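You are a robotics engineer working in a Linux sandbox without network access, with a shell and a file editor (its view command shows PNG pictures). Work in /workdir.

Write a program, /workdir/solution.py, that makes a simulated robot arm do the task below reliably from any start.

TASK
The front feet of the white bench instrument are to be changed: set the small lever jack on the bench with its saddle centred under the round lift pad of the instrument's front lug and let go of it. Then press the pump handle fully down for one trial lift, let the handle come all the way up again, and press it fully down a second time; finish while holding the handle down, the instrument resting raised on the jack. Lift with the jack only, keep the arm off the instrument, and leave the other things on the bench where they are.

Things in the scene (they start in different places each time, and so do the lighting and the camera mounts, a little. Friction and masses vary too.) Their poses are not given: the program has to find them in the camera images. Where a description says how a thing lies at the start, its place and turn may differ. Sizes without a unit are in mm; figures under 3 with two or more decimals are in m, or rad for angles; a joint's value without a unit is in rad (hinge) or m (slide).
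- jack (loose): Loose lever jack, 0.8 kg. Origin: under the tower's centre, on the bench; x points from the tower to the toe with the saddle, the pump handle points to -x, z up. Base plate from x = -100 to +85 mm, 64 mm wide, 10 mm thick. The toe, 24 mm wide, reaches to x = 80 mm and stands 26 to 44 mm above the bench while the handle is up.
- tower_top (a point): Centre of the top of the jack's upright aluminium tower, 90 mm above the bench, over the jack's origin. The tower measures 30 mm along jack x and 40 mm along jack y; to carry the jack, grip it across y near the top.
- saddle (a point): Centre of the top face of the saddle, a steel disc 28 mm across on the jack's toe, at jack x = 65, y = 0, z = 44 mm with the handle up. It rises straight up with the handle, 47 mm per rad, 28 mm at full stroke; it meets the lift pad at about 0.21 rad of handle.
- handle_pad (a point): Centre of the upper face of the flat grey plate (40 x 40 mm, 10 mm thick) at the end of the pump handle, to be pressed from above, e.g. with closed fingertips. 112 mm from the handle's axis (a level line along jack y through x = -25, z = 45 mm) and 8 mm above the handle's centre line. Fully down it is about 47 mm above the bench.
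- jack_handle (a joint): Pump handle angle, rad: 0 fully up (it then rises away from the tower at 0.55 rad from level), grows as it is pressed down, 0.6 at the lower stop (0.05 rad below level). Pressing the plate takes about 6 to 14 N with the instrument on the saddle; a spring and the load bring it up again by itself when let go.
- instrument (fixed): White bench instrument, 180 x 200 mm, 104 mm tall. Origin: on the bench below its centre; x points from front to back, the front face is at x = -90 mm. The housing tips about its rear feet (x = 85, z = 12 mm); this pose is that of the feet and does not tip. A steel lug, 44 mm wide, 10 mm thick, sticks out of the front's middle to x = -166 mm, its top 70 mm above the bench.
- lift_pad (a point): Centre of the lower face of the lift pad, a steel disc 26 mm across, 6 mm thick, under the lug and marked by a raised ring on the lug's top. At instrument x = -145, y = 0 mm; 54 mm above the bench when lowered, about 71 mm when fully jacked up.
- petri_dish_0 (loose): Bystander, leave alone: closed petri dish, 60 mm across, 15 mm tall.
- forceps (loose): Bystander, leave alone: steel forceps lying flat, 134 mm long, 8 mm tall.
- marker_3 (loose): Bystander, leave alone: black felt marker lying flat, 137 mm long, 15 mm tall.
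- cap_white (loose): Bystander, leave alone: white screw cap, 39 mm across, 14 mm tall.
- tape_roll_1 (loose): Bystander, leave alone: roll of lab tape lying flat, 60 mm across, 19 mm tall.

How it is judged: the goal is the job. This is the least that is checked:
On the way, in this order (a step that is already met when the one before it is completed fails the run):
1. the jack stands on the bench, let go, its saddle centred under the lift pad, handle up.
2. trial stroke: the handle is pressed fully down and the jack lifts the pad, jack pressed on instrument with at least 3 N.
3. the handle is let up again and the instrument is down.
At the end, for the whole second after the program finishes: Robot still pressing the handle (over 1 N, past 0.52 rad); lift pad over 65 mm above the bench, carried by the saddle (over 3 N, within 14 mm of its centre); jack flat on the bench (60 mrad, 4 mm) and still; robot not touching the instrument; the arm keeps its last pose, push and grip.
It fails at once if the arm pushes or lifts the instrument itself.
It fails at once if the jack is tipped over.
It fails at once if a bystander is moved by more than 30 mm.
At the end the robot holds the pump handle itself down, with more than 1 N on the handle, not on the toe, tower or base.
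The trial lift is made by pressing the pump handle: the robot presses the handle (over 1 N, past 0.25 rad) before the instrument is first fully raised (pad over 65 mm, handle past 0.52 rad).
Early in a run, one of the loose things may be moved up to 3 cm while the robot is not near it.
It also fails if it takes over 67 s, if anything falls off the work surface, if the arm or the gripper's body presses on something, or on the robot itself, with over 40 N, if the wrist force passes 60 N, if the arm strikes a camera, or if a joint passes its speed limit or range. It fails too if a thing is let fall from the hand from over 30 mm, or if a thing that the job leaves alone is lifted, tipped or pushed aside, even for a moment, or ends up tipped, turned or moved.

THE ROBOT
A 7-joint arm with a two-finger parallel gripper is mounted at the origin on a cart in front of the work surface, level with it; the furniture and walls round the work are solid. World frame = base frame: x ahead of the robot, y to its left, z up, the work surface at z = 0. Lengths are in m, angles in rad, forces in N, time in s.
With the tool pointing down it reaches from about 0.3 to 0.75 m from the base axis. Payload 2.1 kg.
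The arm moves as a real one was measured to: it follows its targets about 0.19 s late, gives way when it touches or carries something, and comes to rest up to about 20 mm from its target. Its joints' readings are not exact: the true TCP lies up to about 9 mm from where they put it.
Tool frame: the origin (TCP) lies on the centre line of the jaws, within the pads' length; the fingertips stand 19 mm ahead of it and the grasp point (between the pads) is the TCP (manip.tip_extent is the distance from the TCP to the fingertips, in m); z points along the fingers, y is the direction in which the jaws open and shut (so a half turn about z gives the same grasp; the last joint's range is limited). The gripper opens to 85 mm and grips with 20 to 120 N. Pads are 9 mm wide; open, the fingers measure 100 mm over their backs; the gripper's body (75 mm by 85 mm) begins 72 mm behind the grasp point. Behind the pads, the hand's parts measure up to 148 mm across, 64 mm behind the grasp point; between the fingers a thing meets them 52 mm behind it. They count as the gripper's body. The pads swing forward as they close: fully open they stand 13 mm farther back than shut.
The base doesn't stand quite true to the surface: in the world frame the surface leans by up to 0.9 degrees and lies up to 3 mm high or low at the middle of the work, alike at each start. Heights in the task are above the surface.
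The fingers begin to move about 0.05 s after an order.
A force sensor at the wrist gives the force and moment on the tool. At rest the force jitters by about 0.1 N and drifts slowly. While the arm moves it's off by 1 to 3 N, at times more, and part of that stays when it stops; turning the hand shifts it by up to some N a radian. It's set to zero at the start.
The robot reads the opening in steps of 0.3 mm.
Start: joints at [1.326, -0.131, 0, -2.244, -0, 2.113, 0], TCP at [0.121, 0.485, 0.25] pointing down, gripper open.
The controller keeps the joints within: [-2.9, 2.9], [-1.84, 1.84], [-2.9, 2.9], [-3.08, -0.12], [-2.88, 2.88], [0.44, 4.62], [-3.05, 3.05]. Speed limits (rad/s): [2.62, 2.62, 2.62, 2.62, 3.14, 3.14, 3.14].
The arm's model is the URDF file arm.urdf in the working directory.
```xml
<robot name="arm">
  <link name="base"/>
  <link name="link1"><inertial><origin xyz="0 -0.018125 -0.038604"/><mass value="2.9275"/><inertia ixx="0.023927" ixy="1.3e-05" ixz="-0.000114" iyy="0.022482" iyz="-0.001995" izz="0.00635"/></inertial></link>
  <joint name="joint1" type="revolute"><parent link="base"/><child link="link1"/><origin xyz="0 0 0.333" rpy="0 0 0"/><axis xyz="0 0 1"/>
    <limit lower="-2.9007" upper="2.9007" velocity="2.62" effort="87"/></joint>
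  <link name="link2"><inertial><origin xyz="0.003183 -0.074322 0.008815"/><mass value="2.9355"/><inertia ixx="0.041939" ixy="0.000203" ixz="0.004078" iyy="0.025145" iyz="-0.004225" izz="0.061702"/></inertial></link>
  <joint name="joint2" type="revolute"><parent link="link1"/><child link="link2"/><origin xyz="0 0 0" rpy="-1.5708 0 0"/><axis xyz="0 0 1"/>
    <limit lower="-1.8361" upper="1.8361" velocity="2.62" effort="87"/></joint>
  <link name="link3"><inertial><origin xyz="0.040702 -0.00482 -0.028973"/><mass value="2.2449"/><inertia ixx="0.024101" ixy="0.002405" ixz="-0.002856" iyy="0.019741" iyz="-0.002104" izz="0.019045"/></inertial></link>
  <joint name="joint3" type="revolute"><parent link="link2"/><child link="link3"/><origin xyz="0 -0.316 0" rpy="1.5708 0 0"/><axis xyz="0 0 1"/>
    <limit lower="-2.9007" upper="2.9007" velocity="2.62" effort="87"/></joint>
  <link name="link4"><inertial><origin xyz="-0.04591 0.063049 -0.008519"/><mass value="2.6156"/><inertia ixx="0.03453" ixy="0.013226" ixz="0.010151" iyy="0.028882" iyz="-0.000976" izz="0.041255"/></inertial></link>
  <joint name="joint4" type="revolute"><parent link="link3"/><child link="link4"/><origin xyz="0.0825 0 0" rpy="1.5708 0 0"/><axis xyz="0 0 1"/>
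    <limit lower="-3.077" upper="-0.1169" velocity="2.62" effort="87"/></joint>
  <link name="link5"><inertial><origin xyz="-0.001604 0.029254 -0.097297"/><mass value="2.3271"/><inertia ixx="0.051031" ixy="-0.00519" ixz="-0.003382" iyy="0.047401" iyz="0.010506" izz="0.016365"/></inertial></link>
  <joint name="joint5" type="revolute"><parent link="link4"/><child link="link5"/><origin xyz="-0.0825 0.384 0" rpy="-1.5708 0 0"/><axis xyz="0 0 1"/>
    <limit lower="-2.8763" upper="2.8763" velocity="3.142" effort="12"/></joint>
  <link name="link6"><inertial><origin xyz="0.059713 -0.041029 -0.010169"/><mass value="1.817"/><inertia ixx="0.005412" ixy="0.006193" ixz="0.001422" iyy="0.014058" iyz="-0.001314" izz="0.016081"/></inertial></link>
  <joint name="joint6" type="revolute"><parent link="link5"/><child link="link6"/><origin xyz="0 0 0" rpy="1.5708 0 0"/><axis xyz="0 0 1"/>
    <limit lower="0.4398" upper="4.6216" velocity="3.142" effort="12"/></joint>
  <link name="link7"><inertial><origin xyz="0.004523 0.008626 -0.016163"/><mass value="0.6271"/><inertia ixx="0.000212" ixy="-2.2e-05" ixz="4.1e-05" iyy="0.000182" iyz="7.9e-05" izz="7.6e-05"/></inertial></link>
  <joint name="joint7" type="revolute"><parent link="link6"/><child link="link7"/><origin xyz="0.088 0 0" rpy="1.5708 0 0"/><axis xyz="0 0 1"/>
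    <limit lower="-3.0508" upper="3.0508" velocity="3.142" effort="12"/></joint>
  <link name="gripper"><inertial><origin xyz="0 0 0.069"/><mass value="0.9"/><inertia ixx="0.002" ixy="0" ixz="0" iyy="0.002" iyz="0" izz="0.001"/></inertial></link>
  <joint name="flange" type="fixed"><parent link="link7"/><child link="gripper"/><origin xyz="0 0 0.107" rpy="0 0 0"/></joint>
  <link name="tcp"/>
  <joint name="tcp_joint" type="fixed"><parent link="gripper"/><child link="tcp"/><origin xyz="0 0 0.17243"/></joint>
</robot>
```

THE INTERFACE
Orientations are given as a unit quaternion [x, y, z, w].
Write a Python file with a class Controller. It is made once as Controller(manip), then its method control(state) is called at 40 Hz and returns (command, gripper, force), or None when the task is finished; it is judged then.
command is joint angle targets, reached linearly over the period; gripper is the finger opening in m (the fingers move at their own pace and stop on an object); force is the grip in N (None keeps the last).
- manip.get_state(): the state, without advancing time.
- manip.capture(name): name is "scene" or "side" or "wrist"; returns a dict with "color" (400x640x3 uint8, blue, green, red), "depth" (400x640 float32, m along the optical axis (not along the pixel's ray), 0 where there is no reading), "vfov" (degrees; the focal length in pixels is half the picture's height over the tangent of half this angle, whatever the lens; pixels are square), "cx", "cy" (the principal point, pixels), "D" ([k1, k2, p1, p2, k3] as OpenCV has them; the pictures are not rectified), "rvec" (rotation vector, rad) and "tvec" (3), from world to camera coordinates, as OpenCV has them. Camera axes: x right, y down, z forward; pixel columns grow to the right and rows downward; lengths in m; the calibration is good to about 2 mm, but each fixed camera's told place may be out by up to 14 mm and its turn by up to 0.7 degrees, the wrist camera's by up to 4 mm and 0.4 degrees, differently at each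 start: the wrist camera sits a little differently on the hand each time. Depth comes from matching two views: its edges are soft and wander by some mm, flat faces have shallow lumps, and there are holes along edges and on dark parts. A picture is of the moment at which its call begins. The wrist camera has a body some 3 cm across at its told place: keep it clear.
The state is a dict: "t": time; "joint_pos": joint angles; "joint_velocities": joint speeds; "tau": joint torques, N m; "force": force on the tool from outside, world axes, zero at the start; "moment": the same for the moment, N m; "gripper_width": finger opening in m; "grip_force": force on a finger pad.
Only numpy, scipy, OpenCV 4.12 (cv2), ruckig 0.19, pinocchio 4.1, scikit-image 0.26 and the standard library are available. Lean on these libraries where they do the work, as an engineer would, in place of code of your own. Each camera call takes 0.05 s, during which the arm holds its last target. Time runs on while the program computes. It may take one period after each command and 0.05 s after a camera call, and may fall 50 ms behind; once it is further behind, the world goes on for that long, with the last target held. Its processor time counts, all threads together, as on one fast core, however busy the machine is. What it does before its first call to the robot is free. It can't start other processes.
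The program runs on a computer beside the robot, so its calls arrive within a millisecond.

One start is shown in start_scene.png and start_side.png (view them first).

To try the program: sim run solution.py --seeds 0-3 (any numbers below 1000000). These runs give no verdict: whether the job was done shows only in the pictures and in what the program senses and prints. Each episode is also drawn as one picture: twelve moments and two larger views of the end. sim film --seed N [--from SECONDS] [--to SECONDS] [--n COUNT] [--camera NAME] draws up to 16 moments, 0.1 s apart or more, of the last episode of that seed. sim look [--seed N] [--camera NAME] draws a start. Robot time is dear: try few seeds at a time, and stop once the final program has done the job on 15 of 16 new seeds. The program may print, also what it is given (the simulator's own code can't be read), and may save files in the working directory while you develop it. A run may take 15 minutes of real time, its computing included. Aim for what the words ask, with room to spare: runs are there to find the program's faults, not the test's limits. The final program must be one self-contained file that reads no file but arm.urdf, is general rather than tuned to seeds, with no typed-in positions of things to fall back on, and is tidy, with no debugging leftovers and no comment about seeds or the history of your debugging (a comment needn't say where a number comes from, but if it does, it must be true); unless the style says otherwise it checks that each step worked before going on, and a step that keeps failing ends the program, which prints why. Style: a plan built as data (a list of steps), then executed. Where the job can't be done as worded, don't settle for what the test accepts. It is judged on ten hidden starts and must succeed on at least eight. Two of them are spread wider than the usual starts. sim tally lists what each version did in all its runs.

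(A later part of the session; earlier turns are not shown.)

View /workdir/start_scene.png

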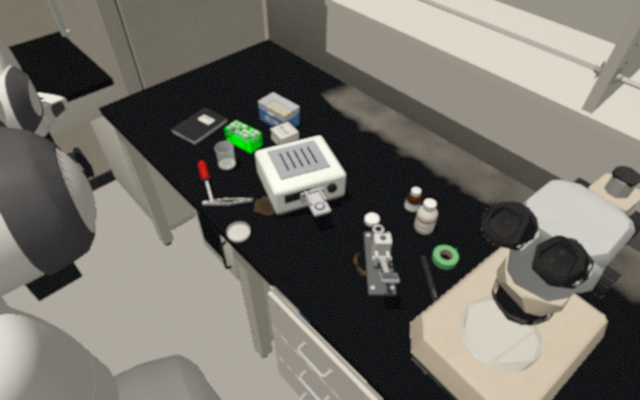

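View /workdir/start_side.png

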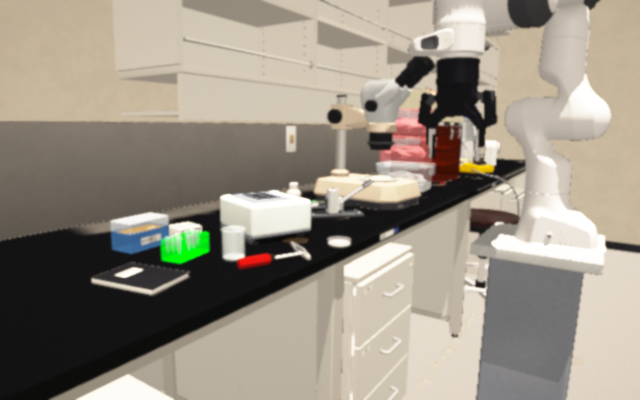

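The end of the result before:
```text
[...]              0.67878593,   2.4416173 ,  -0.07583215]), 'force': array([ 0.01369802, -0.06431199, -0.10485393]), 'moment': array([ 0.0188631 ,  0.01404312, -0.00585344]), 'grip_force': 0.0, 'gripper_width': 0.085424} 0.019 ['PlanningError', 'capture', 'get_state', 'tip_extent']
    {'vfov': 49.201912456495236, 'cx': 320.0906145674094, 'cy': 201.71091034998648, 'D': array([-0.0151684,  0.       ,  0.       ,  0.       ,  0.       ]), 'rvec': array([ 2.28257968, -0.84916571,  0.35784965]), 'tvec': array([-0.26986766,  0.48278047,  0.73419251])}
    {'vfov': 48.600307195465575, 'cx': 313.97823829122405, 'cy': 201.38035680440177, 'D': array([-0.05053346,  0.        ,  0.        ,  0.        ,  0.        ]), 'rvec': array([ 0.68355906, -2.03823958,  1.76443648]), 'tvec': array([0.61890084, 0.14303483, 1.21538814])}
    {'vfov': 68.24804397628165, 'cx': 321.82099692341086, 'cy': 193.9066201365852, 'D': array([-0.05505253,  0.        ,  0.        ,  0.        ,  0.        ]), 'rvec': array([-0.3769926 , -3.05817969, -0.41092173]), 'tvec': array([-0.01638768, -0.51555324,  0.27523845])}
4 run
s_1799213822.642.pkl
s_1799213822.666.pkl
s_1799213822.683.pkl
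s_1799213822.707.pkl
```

```bash
cd /workdir; cat > dev/u.py <<'E'
import numpy as np,cv2,pickle,glob,pinocchio as pin
np.set_printoptions(precision=4,suppress=True)
M=pin.buildModelFromUrdf('/workdir/arm.urdf');D=M.createData();F=M.getFrameId('tcp')
def fk(q):
    pin.framesForwardKinematics(M,D,np.array(q));return D.oMf[F].homogeneous.copy()
def camT(c):
    T=np.eye(4);T[:3,:3]=cv2.Rodrigues(c['rvec'])[0];T[:3,3]=c['tvec'];return np.linalg.inv(T)
def K(c):
    f=200/np.tan(np.radians(c['vfov'])/2);return np.array([[f,0,c['cx']],[0,f,c['cy']],[0,0,1]])
def cloud(c):
    u,v=np.meshgrid(np.arange(640.),np.arange(400.))
    r=cv2.undistortPoints(np.stack([u,v],-1).reshape(-1,1,2),K(c),c['D']).reshape(400,640,2)
    p=np.dstack([r,np.ones((400,640))])*c['depth'][...,None];T=camT(c)
    return p@T[:3,:3].T+T[:3,3]
def top(c,x0,x1,y0,y1,res,zmax=.2):
    P=cloud(c);ok=c['depth']>0;p=P[ok];col=c['color'][ok];o=np.argsort(p[:,2]);p=p[o];col=col[o]
    H=int((x1-x0)/res);W=int((y1-y0)/res)
    i=((x1-p[:,0])/res).astype(int);j=((y1-p[:,1])/res).astype(int);k=(i>=0)&(i<H)&(j>=0)&(j<W)&(p[:,2]>-.03)
    z=np.zeros((H,W),np.uint8);im=np.full((H,W,3),(80,0,80),np.uint8)
    z[i[k],j[k]]=np.clip((p[k,2]+.02)/zmax*255,1,255);im[i[k],j[k]]=col[k]
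    zz=cv2.applyColorMap(z,cv2.COLORMAP_TURBO);zz[z==0]=0
    return im,zz
E
python3 -c "
import sys;sys.path.insert(0,'dev')
from u import *
R=[]
for f in sorted(glob.glob('data/s_*'))[::3]:
    d=pickle.load(open(f,'rb'))
    for n in ('scene','side'):print(n,camT(d[n])[:3,3])
    print(fk(d['state']['joint_pos']));print(np.linalg.inv(fk(d['state']['joint_pos']))@camT(d['wrist']))
    R.append(np.hstack(top(d['scene'],.2,1,-.7,.6,.002,.4)))
    P=cloud(d['scene']);print('ocular',P[230,560],P[190,510],P[170,570],P[300,500], P[350,460])
cv2.imwrite('m.png',np.vstack(R))"
```

View /workdir/m.png

```text
scene [ 0.0856 -0.281   0.8694]
side [-0.1307  1.3268  0.3064]
[[ 0.2423  0.9702 -0.0005  0.1212]
 [ 0.9702 -0.2424 -0.0019  0.4851]
 [-0.002  -0.     -1.      0.2492]
 [ 0.      0.      0.      1.    ]]
[[ 0.0006  0.964   0.2659 -0.0757]
 [-1.      0.0004  0.0005 -0.0163]
 [ 0.0004 -0.2659  0.964  -0.1522]
 [ 0.      0.      0.      1.    ]]
ocular [ 0.4407 -0.252   0.5319] [ 0.4437 -0.1919  0.5415] [ 0.6258 -0.2069  0.4598] [ 0.6193 -0.2169  0.1298] [ 0.5023 -0.2173  0.091 ]
scene [ 0.0929 -0.2872  0.8687]
side [-0.1559  1.3226  0.2859]
[[ 0.2424  0.9702 -0.0005  0.1212]
 [ 0.9702 -0.2424 -0.0019  0.4851]
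 [-0.0019 -0.     -1.      0.2493]
 [ 0.      0.      0.      1.    ]]
[[ 0.0006  0.964   0.2659 -0.0757]
 [-1.      0.0004  0.0005 -0.0163]
 [ 0.0004 -0.2659  0.964  -0.1522]
 [ 0.      0.      0.      1.    ]]
ocular [ 0.4334 -0.2592  0.5323] [ 0.4443 -0.199   0.5361] [ 0.5988 -0.2191  0.4704] [ 0.6211 -0.2184  0.1064] [ 0.4858 -0.2187  0.0999]
```

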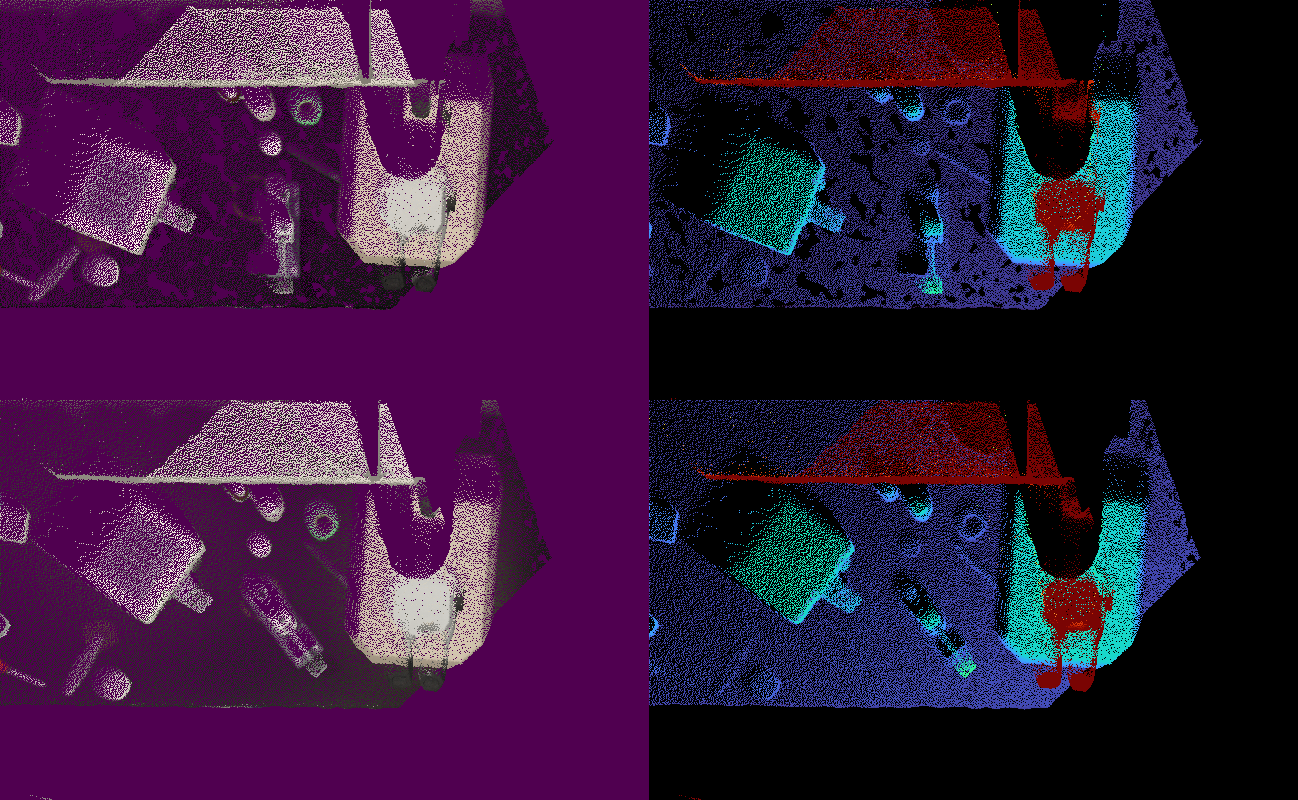

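```bash
cd /workdir; cat > dev/sur.py <<'E'
import pickle,time,numpy as np,pinocchio as pin
M=pin.buildModelFromUrdf('arm.urdf');D=M.createData();F=M.getFrameId('tcp')
def fk(q):
    pin.framesForwardKinematics(M,D,np.array(q));return D.oMf[F].copy()
def ik(p,q):
    c,s=np.cos(p[3]),np.sin(p[3]);G=pin.SE3(np.array([[c,s,0],[s,-c,0],[0,0,-1.]]),np.array(p[:3]));q=q.copy()
    for i in range(6):
        T=fk(q);e=np.r_[G.translation-T.translation,pin.log3(G.rotation@T.rotation.T)]
        J=pin.computeFrameJacobian(M,D,q,F,pin.LOCAL_WORLD_ALIGNED)
        q+=np.linalg.solve(np.vstack([J,np.eye(7)[2]]),np.r_[e,-q[2]])
    return q
class Controller:
    def __init__(s,m):
        s.m=m;s.g=s.run();s.log=[];s.caps=[];s.w=.085
    def mv(s,p,T):
        p=np.array(p);p0=s.p.copy();n=int(T*40)
        for i in range(1,n+1):
            u=i/n;s.p=p0+(p-p0)*(10*u**3-15*u**4+6*u**5);s.q=ik(s.p,s.q);yield
    def wait(s,T,ki=0):
        for i in range(int(T*40)):
            s.b+=ki*.025*(s.q-s.st['joint_pos']);yield
    def cap(s):
        c=s.m.capture('wrist');c['q']=s.st['joint_pos'];s.caps.append(c)
    def run(s):
        s.q=s.st['joint_pos'].copy();s.p=np.r_[fk(s.q).translation,1.326];s.b=np.zeros(7)
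        yield from s.mv([.45,.35,.25,1.2],2)
        yield from s.mv([.54,.2,.2,1.2],1.5);yield from s.wait(1);s.cap();yield from s.wait(2,3);s.cap()
        yield from s.mv([.56,.23,.13,1.2],1.5);yield from s.wait(1);s.cap();yield from s.wait(2,3)
        yield from s.mv([.56,.23,.2,1.2],1)
        yield from s.mv([.56,.034,.2,0],2);yield from s.wait(1);s.cap();yield from s.wait(2,3)
        yield from s.mv([.56,.034,.14,0],1);yield from s.wait(1);s.cap()
        yield from s.mv([.565,.034,.14,0],.3);yield from s.wait(1)
        yield from s.mv([.565,.039,.14,0],.3);yield from s.wait(1)
        s.w=0
        yield from s.mv([.6,.034,.16,0],1);yield from s.wait(1);s.cap()
        pickle.dump((s.log,s.caps),open('data/sur.pkl','wb'))
    def control(s,st):
        s.st=st
        try: next(s.g)
        except StopIteration: return None
        s.log.append((st,s.q.copy(),s.b.copy()))
        return s.q+s.b,s.w,40
E
sim run dev/sur.py --seeds 0; python3 -c "import matplotlib" ; python3 -c "
import sys;sys.path.insert(0,'dev')
from u import *
log,caps=pickle.load(open('data/sur.pkl','rb'))
for st,q,b in log[::8]:
    A=fk(q);B=fk(st['joint_pos'])
    print('%.2f'%st['t'],A[:3,3].round(3),((B-A)[:3,3]*1e3).round(1),((st['joint_pos']-q)*1e3).round(1),(b*1e3).round(0),st['force'].round(1))
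R=[np.hstack([c['color'],cv2.applyColorMap(np.where(c['depth']>0,np.clip((cloud(c)[...,2]+.02)/.16*255,1,255),0).astype(np.uint8),cv2.COLORMAP_TURBO)]) for c in caps]
cv2.imwrite('m.png',np.vstack(R[1:3]));cv2.imwrite('m2.png',np.vstack(R[3:]))"
```

View /workdir/m.png

View /workdir/m2.png

```text
seed 0: ran (25.2 s)
  peaks (forces smoothed over 0.04 s; joint_speed as a share of its limit): {'wrist_N': 0.97, 'joint_speed': 0.25}
seed 0 drawn, picture: /workdir/pics/film_5_0.png
1 run
0.00 [0.121 0.485 0.249] [-0.  0. -0.] [ 0.   1.4  0.   2.1  0.  -2.6  0. ] [0. 0. 0. 0. 0. 0. 0.] [0. 0. 0.]
0.20 [0.125 0.483 0.249] [-3.9  1.6 -0.1] [ 8.4  3.4 -0.   4.   0.  -2.7  6.9] [0. 0. 0. 0. 0. 0. 0.] [-0.3 -0.  -0.2]
0.40 [0.144 0.476 0.249] [-21.1   8.8  -0.3] [45.4 10.5 -0.  11.5  0.  -3.4 39.5] [0. 0. 0. 0. 0. 0. 0.] [-0.8  0.2  0.3]
0.60 [0.18  0.461 0.249] [-42.1  18.8  -1.2] [92.4 17.3 -0.  16.8  0.  -3.8 86.5] [0. 0. 0. 0. 0. 0. 0.] [-1.4  0.2 -0.1]
0.80 [0.233 0.439 0.25 ] [-56.6  26.7  -2.5] [126.6  10.6  -0.8   6.7   0.   -2.8 114.7] [0. 0. 0. 0. 0. 0. 0.] [-1.2  0.7 -0.4]
1.00 [0.293 0.414 0.25 ] [-63.8  27.7  -2.6] [141.2 -20.4  -4.2 -28.4   0.    1.1 123.6] [0. 0. 0. 0. 0. 0. 0.] [-0.1  0.7 -0.6]
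1.20 [0.353 0.39  0.25 ] [-65.6  20.   -2.5] [131.2 -67.8  -7.1 -83.    0.    9.6 112.1] [0. 0. 0. 0. 0. 0. 0.] [ 0.6  0.6 -0.6]
1.40 [0.402 0.37  0.25 ] [-57.6  13.3  -1. ] [ 102.5  -91.2   -7.7 -111.2    0.    21.6   87.4] [0. 0. 0. 0. 0. 0. 0.] [ 0.3  0.8 -0.4]
1.60 [0.434 0.357 0.25 ] [-40.4   7.2  -1.7] [  66.   -79.4   -7.8 -104.1    0.    32.9   58.2] [0. 0. 0. 0. 0. 0. 0.] [ 0.6  0.5 -0. ]
1.80 [0.448 0.351 0.25 ] [-19.5   1.6  -4. ] [ 31.8 -47.2  -7.8 -73.3   0.   38.8  32.1] [0. 0. 0. 0. 0. 0. 0.] [ 0.5 -0.1 -0.2]
2.00 [0.45 0.35 0.25] [-4.5 -1.1 -5.7] [ 11.2 -18.5  -7.8 -42.6   0.   39.6  17. ] [0. 0. 0. 0. 0. 0. 0.] [ 0.6 -0.2 -0.1]
2.20 [0.452 0.346 0.249] [-3.8  3.6 -4.6] [ 17.1  -9.5  -7.8 -28.1   0.   34.   23.7] [0. 0. 0. 0. 0. 0. 0.] [-0.1  0.1 -0.4]
2.40 [0.463 0.329 0.243] [-12.7  19.    1.2] [ 48.1  -9.   -7.8 -11.9   0.   18.4  53.2] [0. 0. 0. 0. 0. 0. 0.] [-0.5  0.8 -0.4]
2.60 [0.481 0.298 0.233] [-20.5  35.    9. ] [79.2 -9.8 -7.8  8.9  0.  -7.6 83.1] [0. 0. 0. 0. 0. 0. 0.] [-0.6  0.4  0.1]
2.80 [0.503 0.261 0.22 ] [-24.2  40.   13.2] [ 90.5 -14.2  -7.8  18.2   0.  -36.3  94.8] [0. 0. 0. 0. 0. 0. 0.] [ 0.6  0.4 -0.6]
3.00 [0.523 0.228 0.209] [-23.   33.5  12.5] [ 78.8 -20.8  -7.8  10.5   0.  -47.1  84.4] [0. 0. 0. 0. 0. 0. 0.] [-0.2 -1.1  0.1]
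3.20 [0.536 0.207 0.202] [-16.   19.7   7.7] [ 50.6 -17.4  -7.8   2.1   0.  -37.2  57.6] [0. 0. 0. 0. 0. 0. 0.] [ 0.1 -0.7 -0.2]
3.40 [0.54 0.2  0.2 ] [-8.4  4.2  1.1] [ 20.1  -6.   -7.8  -0.6   0.  -24.7  28. ] [0. 0. 0. 0. 0. 0. 0.] [ 0.1 -0.7 -0. ]
3.60 [0.54 0.2  0.2 ] [-5.3 -2.3 -2.1] [  7.5   0.3  -7.8  -0.7   0.  -19.4  15.3] [0. 0. 0. 0. 0. 0. 0.] [-0.1 -0.  -0.4]
3.80 [0.54 0.2  0.2 ] [-5.2 -2.2 -2.2] [  7.4   0.4  -7.7  -0.7   0.  -19.1  15.1] [0. 0. 0. 0. 0. 0. 0.] [-0.1  0.1 -0.3]
4.00 [0.54 0.2  0.2 ] [-5.2 -2.2 -2.2] [  7.4   0.4  -7.7  -0.7   0.  -19.   15.1] [0. 0. 0. 0. 0. 0. 0.] [-0.3  0.4 -0.3]
4.20 [0.54 0.2  0.2 ] [-5.2 -2.2 -2.1] [  7.4   0.4  -7.7  -0.7   0.  -19.   15.1] [0. 0. 0. 0. 0. 0. 0.] [-0.1  0.3 -0.1]
4.40 [0.54 0.2  0.2 ] [-5.2 -2.2 -2.2] [  7.4   0.4  -7.7  -0.7   0.  -19.   15.1] [0. 0. 0. 0. 0. 0. 0.] [-0.2  0.2 -0. ]
4.65 [0.54 0.2  0.2 ] [-5.2 -2.2 -2.1] [  7.4   0.4  -7.7  -0.7   0.  -18.9  15.1] [-3. -0.  3.  0. -0.  7. -6.] [ 0.   0.3 -0.3]
4.85 [0.54 0.2  0.2 ] [-3.2 -1.5 -1.5] [  7.4   0.4  -7.7  -0.7   0.  -11.2   9.6] [ -7.  -0.   8.   1.  -0.  16. -13.] [ 0.1 -0.3 -0.3]
5.05 [0.54 0.2  0.2 ] [-1.  -0.1 -0.7] [ 7.4  0.4 -6.9 -0.7  0.  -2.2  3.3] [-12.  -1.  12.   1.  -0.  20. -17.] [-0.2 -0.1 -0.1]
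5.25 [0.54 0.2  0.2 ] [-0.2  0.9 -0.4] [ 6.8  0.4 -5.  -0.6  0.   1.7  0.5] [-16.  -1.  16.   1.  -0.  20. -17.] [-0.3 -0.5 -0. ]
5.45 [0.54 0.2  0.2 ] [-0.   0.8 -0.4] [ 3.2  0.4 -1.9 -0.7  0.   2.1 -0.6] [-19.  -1.  18.   2.  -0.  18. -17.] [-0.2 -0.1  0. ]
5.65 [0.54 0.2  0.2 ] [ 0.3  0.  -0.3] [-0.1  0.4 -0.  -0.7  0.   2.1 -1.1] [-20.  -1.  18.   2.  -0.  17. -17.] [-0.3  0.   0. ]
5.85 [0.54 0.2  0.2 ] [ 0.4 -0.2 -0.3] [-1.1  0.4  0.5 -0.7  0.   2.1 -1. ] [-19.  -2.  18.   3.  -0.  16. -16.] [-0.  -0.1 -0.1]
6.05 [0.54 0.2  0.2 ] [ 0.3 -0.1 -0.4] [-1.1  0.4  0.8 -0.7  0.   2.1 -1. ] [-19.  -2.  17.   3.  -0.  14. -16.] [-0.1 -0.2 -0. ]
6.25 [0.54 0.2  0.2 ] [ 0.3 -0.  -0.3] [-1.1  0.4  0.9 -0.6  0.   2.1 -1. ] [-18.  -2.  17.   3.  -0.  13. -15.] [-0.1  0.  -0.1]
6.45 [0.54 0.2  0.2 ] [ 0.3  0.  -0.3] [-1.1  0.4  0.9 -0.7  0.   2.1 -1. ] [-17.  -2.  16.   4.  -0.  12. -14.] [-0.1  0.  -0.1]
6.70 [0.54 0.2  0.2 ] [ 0.2 -0.2  0. ] [-1.3 -0.4  0.9 -0.8  0.   1.4 -1.2] [-17.  -3.  16.   4.  -0.  11. -14.] [-0.  -0.  -0.2]
6.90 [0.541 0.202 0.195] [-1.2 -2.1  4.7] [ -3.7 -11.6   0.9  -3.    0.   -7.5  -3.7] [-17.  -3.  16.   4.  -0.  11. -14.] [-0.2 -0.2  0.1]
7.10 [0.545 0.207 0.184] [-4.5 -6.2 15. ] [ -9.6 -37.2   2.3  -9.3   0.  -27.1  -9.6] [-17.  -3.  16.   4.  -0.  11. -14.] [-0.1  0.2  0.4]
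7.30 [0.549 0.214 0.167] [-7.  -9.8 22.3] [-17.9 -59.1   6.3 -20.5   0.  -35.8 -17.9] [-17.  -3.  16.   4.  -0.  11. -14.] [ 0.  -0.2  0.2]
7.50 [0.554 0.221 0.15 ] [ -8.7 -12.1  21.6] [-25.8 -66.4  11.6 -34.4   0.  -29.3 -26.3] [-17.  -3.  16.   4.  -0.  11. -14.] [0.  0.  0.3]
7.70 [0.558 0.227 0.137] [ -8.5 -11.5  16.2] [-25.9 -57.2  12.7 -37.8   0.  -18.3 -32.6] [-17.  -3.  16.   4.  -0.  11. -14.] [-0.   0.3 -0.4]
7.90 [0.56  0.23  0.131] [-6.1 -8.4  8.5] [-22.6 -36.   12.8 -29.2   0.   -7.3 -35.6] [-17.  -3.  16.   4.  -0.  11. -14.] [ 0.1  0.6 -0. ]
8.10 [0.56 0.23 0.13] [-3.6 -5.7  2. ] [-19.9 -16.3  12.8 -18.4   0.    0.  -36.1] [-17.  -3.  16.   4.  -0.  11. -14.] [0.3 0.5 0. ]
8.30 [0.56 0.23 0.13] [-2.3 -4.9  1. ] [-19.6 -11.1  12.8 -13.4   0.    0.6 -36.1] [-17.  -3.  16.   4.  -0.  11. -14.] [ 0.1  0.  -0. ]
8.50 [0.56 0.23 0.13] [-1.7 -4.7  1.6] [-19.6 -11.1  12.8 -12.    0.    0.6 -36.1] [-17.  -3.  16.   4.  -0.  11. -14.] [0.1 0.1 0.1]
8.70 [0.56 0.23 0.13] [-1.6 -4.7  1.7] [-19.6 -11.1  12.8 -11.9   0.    0.6 -36.1] [-17.  -3.  16.   4.  -0.  11. -14.] [0.1 0.  0.1]
8.90 [0.56 0.23 0.13] [-1.7 -4.7  1.7] [-19.6 -11.1  12.8 -12.    0.    0.6 -36.1] [-17.  -3.  16.   4.  -0.  11. -14.] [-0.2 -0.   0. ]
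9.10 [0.56 0.23 0.13] [-1.6 -4.7  1.7] [-19.6 -11.1  12.8 -11.9   0.    0.6 -36.1] [-16.  -2.  15.   5.  -0.  11. -11.] [-0.1  0.2  0.1]
9.35 [0.56 0.23 0.13] [-1.7 -4.4  1.7] [-19.1 -11.1  12.8 -11.8   0.    0.6 -33.1] [-4.  5.  7. 12. -0. 11. 10.] [ 0.2 -0.2 -0. ]
9.55 [0.56 0.23 0.13] [-1.8 -1.3  1.7] [-14.3  -8.6  12.7  -8.5   0.    0.6 -15.5] [ 6. 11. -0. 18. -0. 11. 24.] [ 0.1 -0.1 -0.1]
9.75 [0.56 0.23 0.13] [-1.6  2.4  0.6] [-8.6 -2.8 12.6 -2.8  0.   0.6  0.1] [13. 14. -8. 21. -0. 10. 28.] [-0.2 -0.3 -0. ]
9.95 [0.56 0.23 0.13] [-0.5  2.4 -0.6] [-3.4  2.1  7.   1.5  0.   0.6  4.6] [ 16.  14. -14.  21.  -0.  10.  26.] [ 0.  -0.   0.2]
10.15 [0.56 0.23 0.13] [ 0.7  0.5 -0.8] [-0.7  3.5  0.9  3.   0.   0.6  4.6] [ 17.  12. -16.  20.  -0.  10.  23.] [ 0.1  0.2 -0.1]
10.35 [0.56 0.23 0.13] [ 1.1 -0.1 -0.7] [ 0.3  3.5 -1.1  3.2  0.   0.6  4.6] [ 17.  10. -15.  18.  -0.   9.  20.] [ 0.1 -0.2 -0. ]
10.55 [0.56 0.23 0.13] [ 0.9  0.3 -0.7] [ 1.1  3.5 -1.2  3.2  0.   0.6  4.6] [ 17.   8. -15.  16.  -0.   9.  17.] [0.2 0.1 0. ]
10.75 [0.56 0.23 0.13] [ 0.8  0.6 -0.7] [ 1.7  3.5 -1.2  3.2  0.   0.6  4.6] [ 16.   6. -14.  14.  -0.   9.  15.] [-0.1  0.2  0.1]
10.95 [0.56 0.23 0.13] [ 0.8  0.6 -0.7] [ 1.7  3.5 -1.2  3.2  0.   0.6  4.6] [ 15.   4. -13.  12.  -0.   8.  12.] [0.1 0.1 0.1]
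11.15 [0.56 0.23 0.13] [ 0.8  0.6 -0.7] [ 1.7  3.5 -1.2  3.2  0.   0.6  4.6] [ 14.   2. -13.  10.  -0.   8.   9.] [ 0.1  0.1 -0.1]
11.35 [0.56  0.23  0.136] [ 0.8  0.6 -6.2] [ 1.7 11.9 -1.2 -0.2  0.  12.4  4.6] [ 14.   2. -13.  10.  -0.   8.   9.] [0.1 0.  0. ]
11.55 [0.56  0.23  0.155] [  2.8   1.4 -24. ] [  1.7  40.5  -1.2 -10.    0.   55.4   4.6] [ 14.   2. -13.  10.  -0.   8.   9.] [ 0.1  0.2 -0.5]
11.75 [0.56  0.23  0.181] [  8.3   3.7 -36.1] [  1.7  60.9  -1.2 -17.9   0.   98.9   4.6] [ 14.   2. -13.  10.  -0.   8.   9.] [ 0.3 -0.7 -0.6]
11.95 [0.56  0.23  0.197] [  9.5   4.2 -26. ] [  1.7  45.4  -1.2 -12.5   0.   81.    4.6] [ 14.   2. -13.  10.  -0.   8.   9.] [ 1.  -0.3 -0.3]
12.15 [0.56 0.23 0.2 ] [ 9.   4.  -6.9] [ 1.7 16.8 -1.2 -1.8  0.  46.5  4.6] [ 14.   2. -13.  10.  -0.   8.   9.] [ 0.5 -0.1  0.5]
12.35 [0.56  0.228 0.2  ] [ 8.5  6.1 -2.1] [ 5.2 11.2 -1.2  2.8  0.  37.7 -6.1] [ 14.   2. -13.  10.  -0.   8.   9.] [ 0.1  0.2 -0.5]
12.55 [0.56  0.217 0.2  ] [ 8.8 15.6 -2.2] [ 22.2  22.8  -3.6  19.1   0.   31.9 -53.4] [ 14.   2. -13.  10.  -0.   8.   9.] [-0.1  0.6  0.3]
12.75 [0.56  0.195 0.2  ] [11.7 29.5 -2.3] [  51.4   44.4  -12.    49.     0.    22.5 -107.1] [ 14.   2. -13.  10.  -0.   8.   9.] [-0.6  0.5  0.6]
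12.95 [0.56  0.164 0.2  ] [15.3 40.1 -4. ] [  70.7   66.   -14.3   75.5    0.    12.4 -152.7] [ 14.   2. -13.  10.  -0.   8.   9.] [0.3 0.  0.3]
13.15 [0.56  0.127 0.2  ] [16.4 43.  -4.3] [  80.2   71.   -16.    82.2    0.     3.2 -180.5] [ 14.   2. -13.  10.  -0.   8.   9.] [ 1.2 -0.2 -0.2]
13.35 [0.56  0.092 0.2  ] [15.7 40.  -2.9] [  79.9   62.7  -17.    74.7    0.    -3.3 -182.2] [ 14.   2. -13.  10.  -0.   8.   9.] [ 1.5 -0.4  0.3]
13.55 [0.56  0.063 0.2  ] [14.  31.8 -1.8] [  69.8   50.6  -17.6   61.8    0.    -7.  -157.9] [ 14.   2. -13.  10.  -0.   8.   9.] [ 0.6 -0.3  0. ]
13.75 [0.56  0.044 0.2  ] [12.3 20.4 -1.4] [  52.    40.8  -17.9   50.5    0.    -8.6 -114.5] [ 14.   2. -13.  10.  -0.   8.   9.] [ 0.7 -0.8  0.2]
13.95 [0.56  0.035 0.2  ] [11.2  8.8 -1.2] [ 32.4  35.  -17.9  43.4   0.   -9.1 -64.5] [ 14.   2. -13.  10.  -0.   8.   9.] [-0.  -1.3  0.2]
14.15 [0.56  0.034 0.2  ] [10.6  1.4 -1.2] [ 19.6  32.5 -17.9  40.1   0.   -9.2 -26.9] [ 14.   2. -13.  10.  -0.   8.   9.] [ 0.8 -0.7 -0.1]
14.35 [0.56  0.034 0.2  ] [10.4  0.5 -1.3] [ 18.1  32.  -17.9  39.4   0.   -9.2 -14.6] [ 14.   2. -13.  10.  -0.   8.   9.] [ 0.8 -1.2  0. ]
14.55 [0.56  0.034 0.2  ] [10.3  0.5 -1.3] [ 18.1  32.  -17.9  39.3   0.   -9.2 -12.5] [ 14.   2. -13.  10.  -0.   8.   9.] [ 0.7 -0.9  0. ]
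14.75 [0.56  0.034 0.2  ] [10.3  0.5 -1.3] [ 18.1  32.  -17.9  39.3   0.   -9.2 -12.2] [ 14.   2. -13.  10.  -0.   8.   9.] [ 0.7 -1.2 -0. ]
14.95 [0.56  0.034 0.2  ] [10.3  0.5 -1.3] [ 18.1  32.  -17.9  39.3   0.   -9.2 -12.2] [ 14.   2. -13.  10.  -0.   8.   9.] [ 0.8 -1.1 -0.2]
15.15 [0.56  0.034 0.2  ] [10.3  0.5 -1.3] [ 18.1  32.  -17.9  39.3   0.   -9.2 -12.2] [ 13.  -0. -11.   8.  -0.   9.  10.] [ 0.6 -1.  -0.1]
15.40 [0.56  0.034 0.2  ] [ 9.6  0.5 -1.5] [ 18.1  30.5 -17.9  37.1   0.   -9.2 -10.5] [  2. -19.  -1. -16.  -0.  14.  17.] [ 1.  -1.1 -0. ]
15.60 [0.56  0.034 0.2  ] [ 4.7 -0.3 -1.3] [ 16.8  18.5 -17.5  22.1   0.   -9.2  -5.2] [ -9. -34.  10. -34.  -0.  20.  22.] [ 1.2 -1.6 -0. ]
15.80 [0.56  0.034 0.2  ] [-0.3 -1.   0.2] [ 8.4  1.4 -9.9  3.4  0.  -5.8 -1.4] [-16. -39.  18. -40.  -0.  24.  24.] [ 1.  -0.8 -0.3]
16.00 [0.56  0.034 0.2  ] [-2.6 -0.6  1.3] [ 1.  -9.1 -1.7 -8.3  0.  -0.9  0.7] [-19. -36.  21. -38.  -0.  26.  24.] [ 0.9 -0.8  0.1]
16.20 [0.56  0.034 0.2  ] [-2.7 -0.   1.2] [ -1.6 -10.3   1.8 -10.6   0.    2.    1.2] [-18. -30.  21. -32.  -0.  25.  23.] [ 0.9 -1.  -0.2]
16.40 [0.56  0.034 0.2  ] [-2.6  0.   1.2] [ -1.7 -10.3   2.  -10.6   0.    2.6   1.2] [-17. -24.  20. -26.  -0.  24.  22.] [ 0.7 -1.  -0.1]
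16.60 [0.56  0.034 0.2  ] [-2.6  0.   1.2] [ -1.7 -10.3   2.  -10.6   0.    2.6   1.2] [-16. -18.  19. -19.  -0.  22.  22.] [ 0.9 -1.   0.1]
16.80 [0.56  0.034 0.2  ] [-2.6  0.   1.2] [ -1.7 -10.3   2.  -10.6   0.    2.7   1.2] [-15. -12.  17. -13.  -0.  21.  21.] [ 0.9 -0.9  0.1]
17.00 [0.56  0.034 0.2  ] [-2.6  0.   1.2] [ -1.7 -10.3   2.  -10.6   0.    2.6   1.2] [-14.  -5.  16.  -6.  -0.  19.  20.] [ 0.8 -0.9  0. ]
17.20 [0.56  0.034 0.2  ] [-2.6  0.   1.2] [ -1.7 -10.1   2.  -10.6   0.    2.6   1.2] [-13.  -0.  15.  -1.  -0.  18.  19.] [ 0.9 -1.1  0. ]
17.40 [0.56  0.034 0.195] [-2.6  0.   5. ] [ -1.7 -14.4   2.   -5.3   0.   -7.9   1.2] [-13.  -0.  15.  -1.  -0.  18.  19.] [ 0.6 -1.1  0. ]
17.60 [0.56  0.034 0.178] [-1.2  0.1 18.9] [ -1.7 -30.2   2.   12.4   0.  -39.9   1.2] [-13.  -0.  15.  -1.  -0.  18.  19.] [ 0.6 -1.1 -0.3]
17.80 [0.56  0.034 0.157] [ 1.6  0.3 27.2] [ -1.7 -38.2   2.   25.    0.  -57.9   1.2] [-13.  -0.  15.  -1.  -0.  18.  19.] [ 1.1 -0.9  0.9]
18.00 [0.56  0.034 0.142] [ 2.1  0.3 17.8] [ -1.7 -24.3   2.   17.7   0.  -38.8   1.2] [-13.  -0.  15.  -1.  -0.  18.  19.] [ 0.6 -0.5 -0.2]
18.20 [0.56  0.034 0.14 ] [1.9 0.3 2.5] [-1.7  1.7  2.  10.2  0.  -9.6  1.2] [-13.  -0.  15.  -1.  -0.  18.  19.] [ 0.6 -1.5 -1.1]
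18.40 [0.56  0.034 0.14 ] [ 2.2  0.4 -1.4] [-1.7  9.5  2.   9.9  0.  -3.   1.2] [-13.  -0.  15.  -1.  -0.  18.  19.] [ 1.1 -1.3  0.2]
18.60 [0.56  0.034 0.14 ] [ 2.3  0.4 -1.4] [-1.7  9.5  2.   9.9  0.  -2.3  1.2] [-13.  -0.  15.  -1.  -0.  18.  19.] [ 0.7 -1.3  0.2]
18.80 [0.56  0.034 0.14 ] [ 2.4  0.4 -1.4] [-1.7  9.5  2.   9.9  0.  -2.2  1.2] [-13.  -0.  15.  -1.  -0.  18.  19.] [ 0.9 -1.3 -0.3]
19.00 [0.56  0.034 0.14 ] [ 2.4  0.4 -1.4] [-1.7  9.5  2.   9.9  0.  -2.2  1.2] [-13.  -0.  15.  -1.  -0.  18.  19.] [ 0.8 -1.6  0. ]
19.20 [0.56  0.034 0.14 ] [ 2.3  0.4 -1.4] [-1.7  9.4  2.   9.8  0.  -2.2  1.2] [-13.  -0.  15.  -1.  -0.  18.  19.] [ 1.1 -1.5 -0. ]
19.45 [0.564 0.034 0.14 ] [-2.1  0.4 -1.4] [-1.2 -2.2  2.  -6.7  0.   2.8  1.7] [-13.  -0.  15.  -1.  -0.  18.  19.] [ 0.8 -1.3  0.1]
19.65 [0.565 0.034 0.14 ] [-2.3  0.4 -1.3] [-1.1 -3.5  2.  -8.7  0.   4.6  1.7] [-13.  -0.  15.  -1.  -0.  18.  19.] [ 1.  -1.2  0.1]
19.85 [0.565 0.034 0.14 ] [-2.2  0.4 -1.2] [-1.1 -3.5  2.  -8.7  0.   4.8  1.7] [-13.  -0.  15.  -1.  -0.  18.  19.] [ 1.  -1.1  0. ]
20.05 [0.565 0.034 0.14 ] [-2.2  0.4 -1.2] [-1.1 -3.5  2.  -8.7  0.   4.8  1.7] [-13.  -0.  15.  -1.  -0.  18.  19.] [ 0.9 -1.2 -0.1]
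20.25 [0.565 0.034 0.14 ] [-2.2  0.4 -1.2] [-1.1 -3.5  2.  -8.7  0.   4.8  1.7] [-13.  -0.  15.  -1.  -0.  18.  19.] [ 1.  -1.1  0.1]
20.45 [0.565 0.034 0.14 ] [-2.2  0.4 -1.2] [-1.1 -3.5  2.  -8.7  0.   4.8  1.7] [-13.  -0.  15.  -1.  -0.  18.  19.] [ 1.1 -1.1  0.2]
20.65 [0.565 0.036 0.14 ] [-2.2 -1.3 -1.2] [-4.2 -3.8  2.  -9.1  0.   5.  -1.3] [-13.  -0.  15.  -1.  -0.  18.  19.] [ 1.1 -1.   0.2]
20.85 [0.565 0.039 0.14 ] [-2.2 -4.3 -1.2] [-10.   -4.4   2.4  -9.9   0.    5.2  -7.1] [-13.  -0.  15.  -1.  -0.  18.  19.] [ 0.9 -1.5  0.3]
21.05 [0.565 0.039 0.14 ] [-2.3 -2.4 -1.2] [-10.   -4.4   5.6  -9.9   0.    5.2  -5.1] [-13.  -0.  15.  -1.  -0.  18.  19.] [ 0.8 -1.1  0. ]
21.25 [0.565 0.039 0.14 ] [-2.4 -2.1 -1.2] [-10.   -4.4   6.2  -9.9   0.    5.2  -4.8] [-13.  -0.  15.  -1.  -0.  18.  19.] [ 0.9 -1.1 -0.1]
21.45 [0.565 0.039 0.14 ] [-2.4 -2.1 -1.2] [-10.   -4.4   6.2  -9.9   0.    5.2  -4.8] [-13.  -0.  15.  -1.  -0.  18.  19.] [ 1.1 -1.2  0. ]
21.65 [0.565 0.039 0.14 ] [-2.4 -2.1 -1.2] [-10.   -4.4   6.2  -9.9   0.    5.2  -4.8] [-13.  -0.  15.  -1.  -0.  18.  19.] [ 1.  -0.9  0.1]
21.85 [0.565 0.039 0.14 ] [-2.4 -2.1 -1.2] [-9.9 -4.4  6.2 -9.9  0.   5.3 -4.8] [-13.  -0.  15.  -1.  -0.  18.  19.] [ 1.  -1.1  0.1]
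22.05 [0.568 0.039 0.142] [-5.1 -1.7 -2.8] [ -8.9  -9.    6.2 -21.2   0.   12.   -3.8] [-13.  -0.  15.  -1.  -0.  18.  19.] [ 0.8 -1.1 -0. ]
22.25 [0.578 0.037 0.147] [-13.2  -0.2  -7. ] [ -5.3 -25.8   6.2 -58.6   0.   36.2  -0.1] [-13.  -0.  15.  -1.  -0.  18.  19.] [ 0.2 -1.2 -0.4]
22.45 [0.59  0.035 0.154] [-15.5   2.3  -7.9] [ -0.9 -41.6   6.2 -88.5   0.   67.6   4.3] [-13.  -0.  15.  -1.  -0.  18.  19.] [ 0.6 -0.7  0. ]
22.65 [0.599 0.034 0.159] [-9.5  3.  -5.7] [ -0.5 -37.8   6.2 -80.7   0.   77.    7.1] [-13.  -0.  15.  -1.  -0.  18.  19.] [ 0.5 -1.2  0.1]
22.85 [0.6   0.034 0.16 ] [-1.1  1.7 -2.3] [ -3.5 -21.3   6.2 -47.1   0.   61.    7.5] [-13.  -0.  15.  -1.  -0.  18.  19.] [ 1.3 -0.7  0. ]
23.05 [0.6   0.034 0.16 ] [ 2.5  1.4 -2.1] [ -4.3 -11.9   6.2 -32.6   0.   55.4   7.5] [-13.  -0.  15.  -1.  -0.  18.  19.] [ 0.7 -1.2  0.4]
23.25 [0.6   0.034 0.16 ] [ 2.7  1.4 -2.7] [ -4.3  -9.9   6.2 -31.2   0.   55.3   7.5] [-13.  -0.  15.  -1.  -0.  18.  19.] [ 0.8 -1.1  0. ]
23.45 [0.6   0.034 0.16 ] [ 2.7  1.4 -2.6] [ -4.3  -9.9   6.2 -31.1   0.   55.1   7.5] [-13.  -0.  15.  -1.  -0.  18.  19.] [ 0.7 -1.2  0. ]
23.65 [0.6   0.034 0.16 ] [ 2.7  1.4 -2.6] [ -4.3  -9.9   6.2 -31.    0.   55.1   7.5] [-13.  -0.  15.  -1.  -0.  18.  19.] [ 0.7 -1.4  0.1]
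Traceback (most recent call last):
  File "<string>", line 1, in <module>
    import matplotlib
ModuleNotFoundError: No module named 'matplotlib'
```

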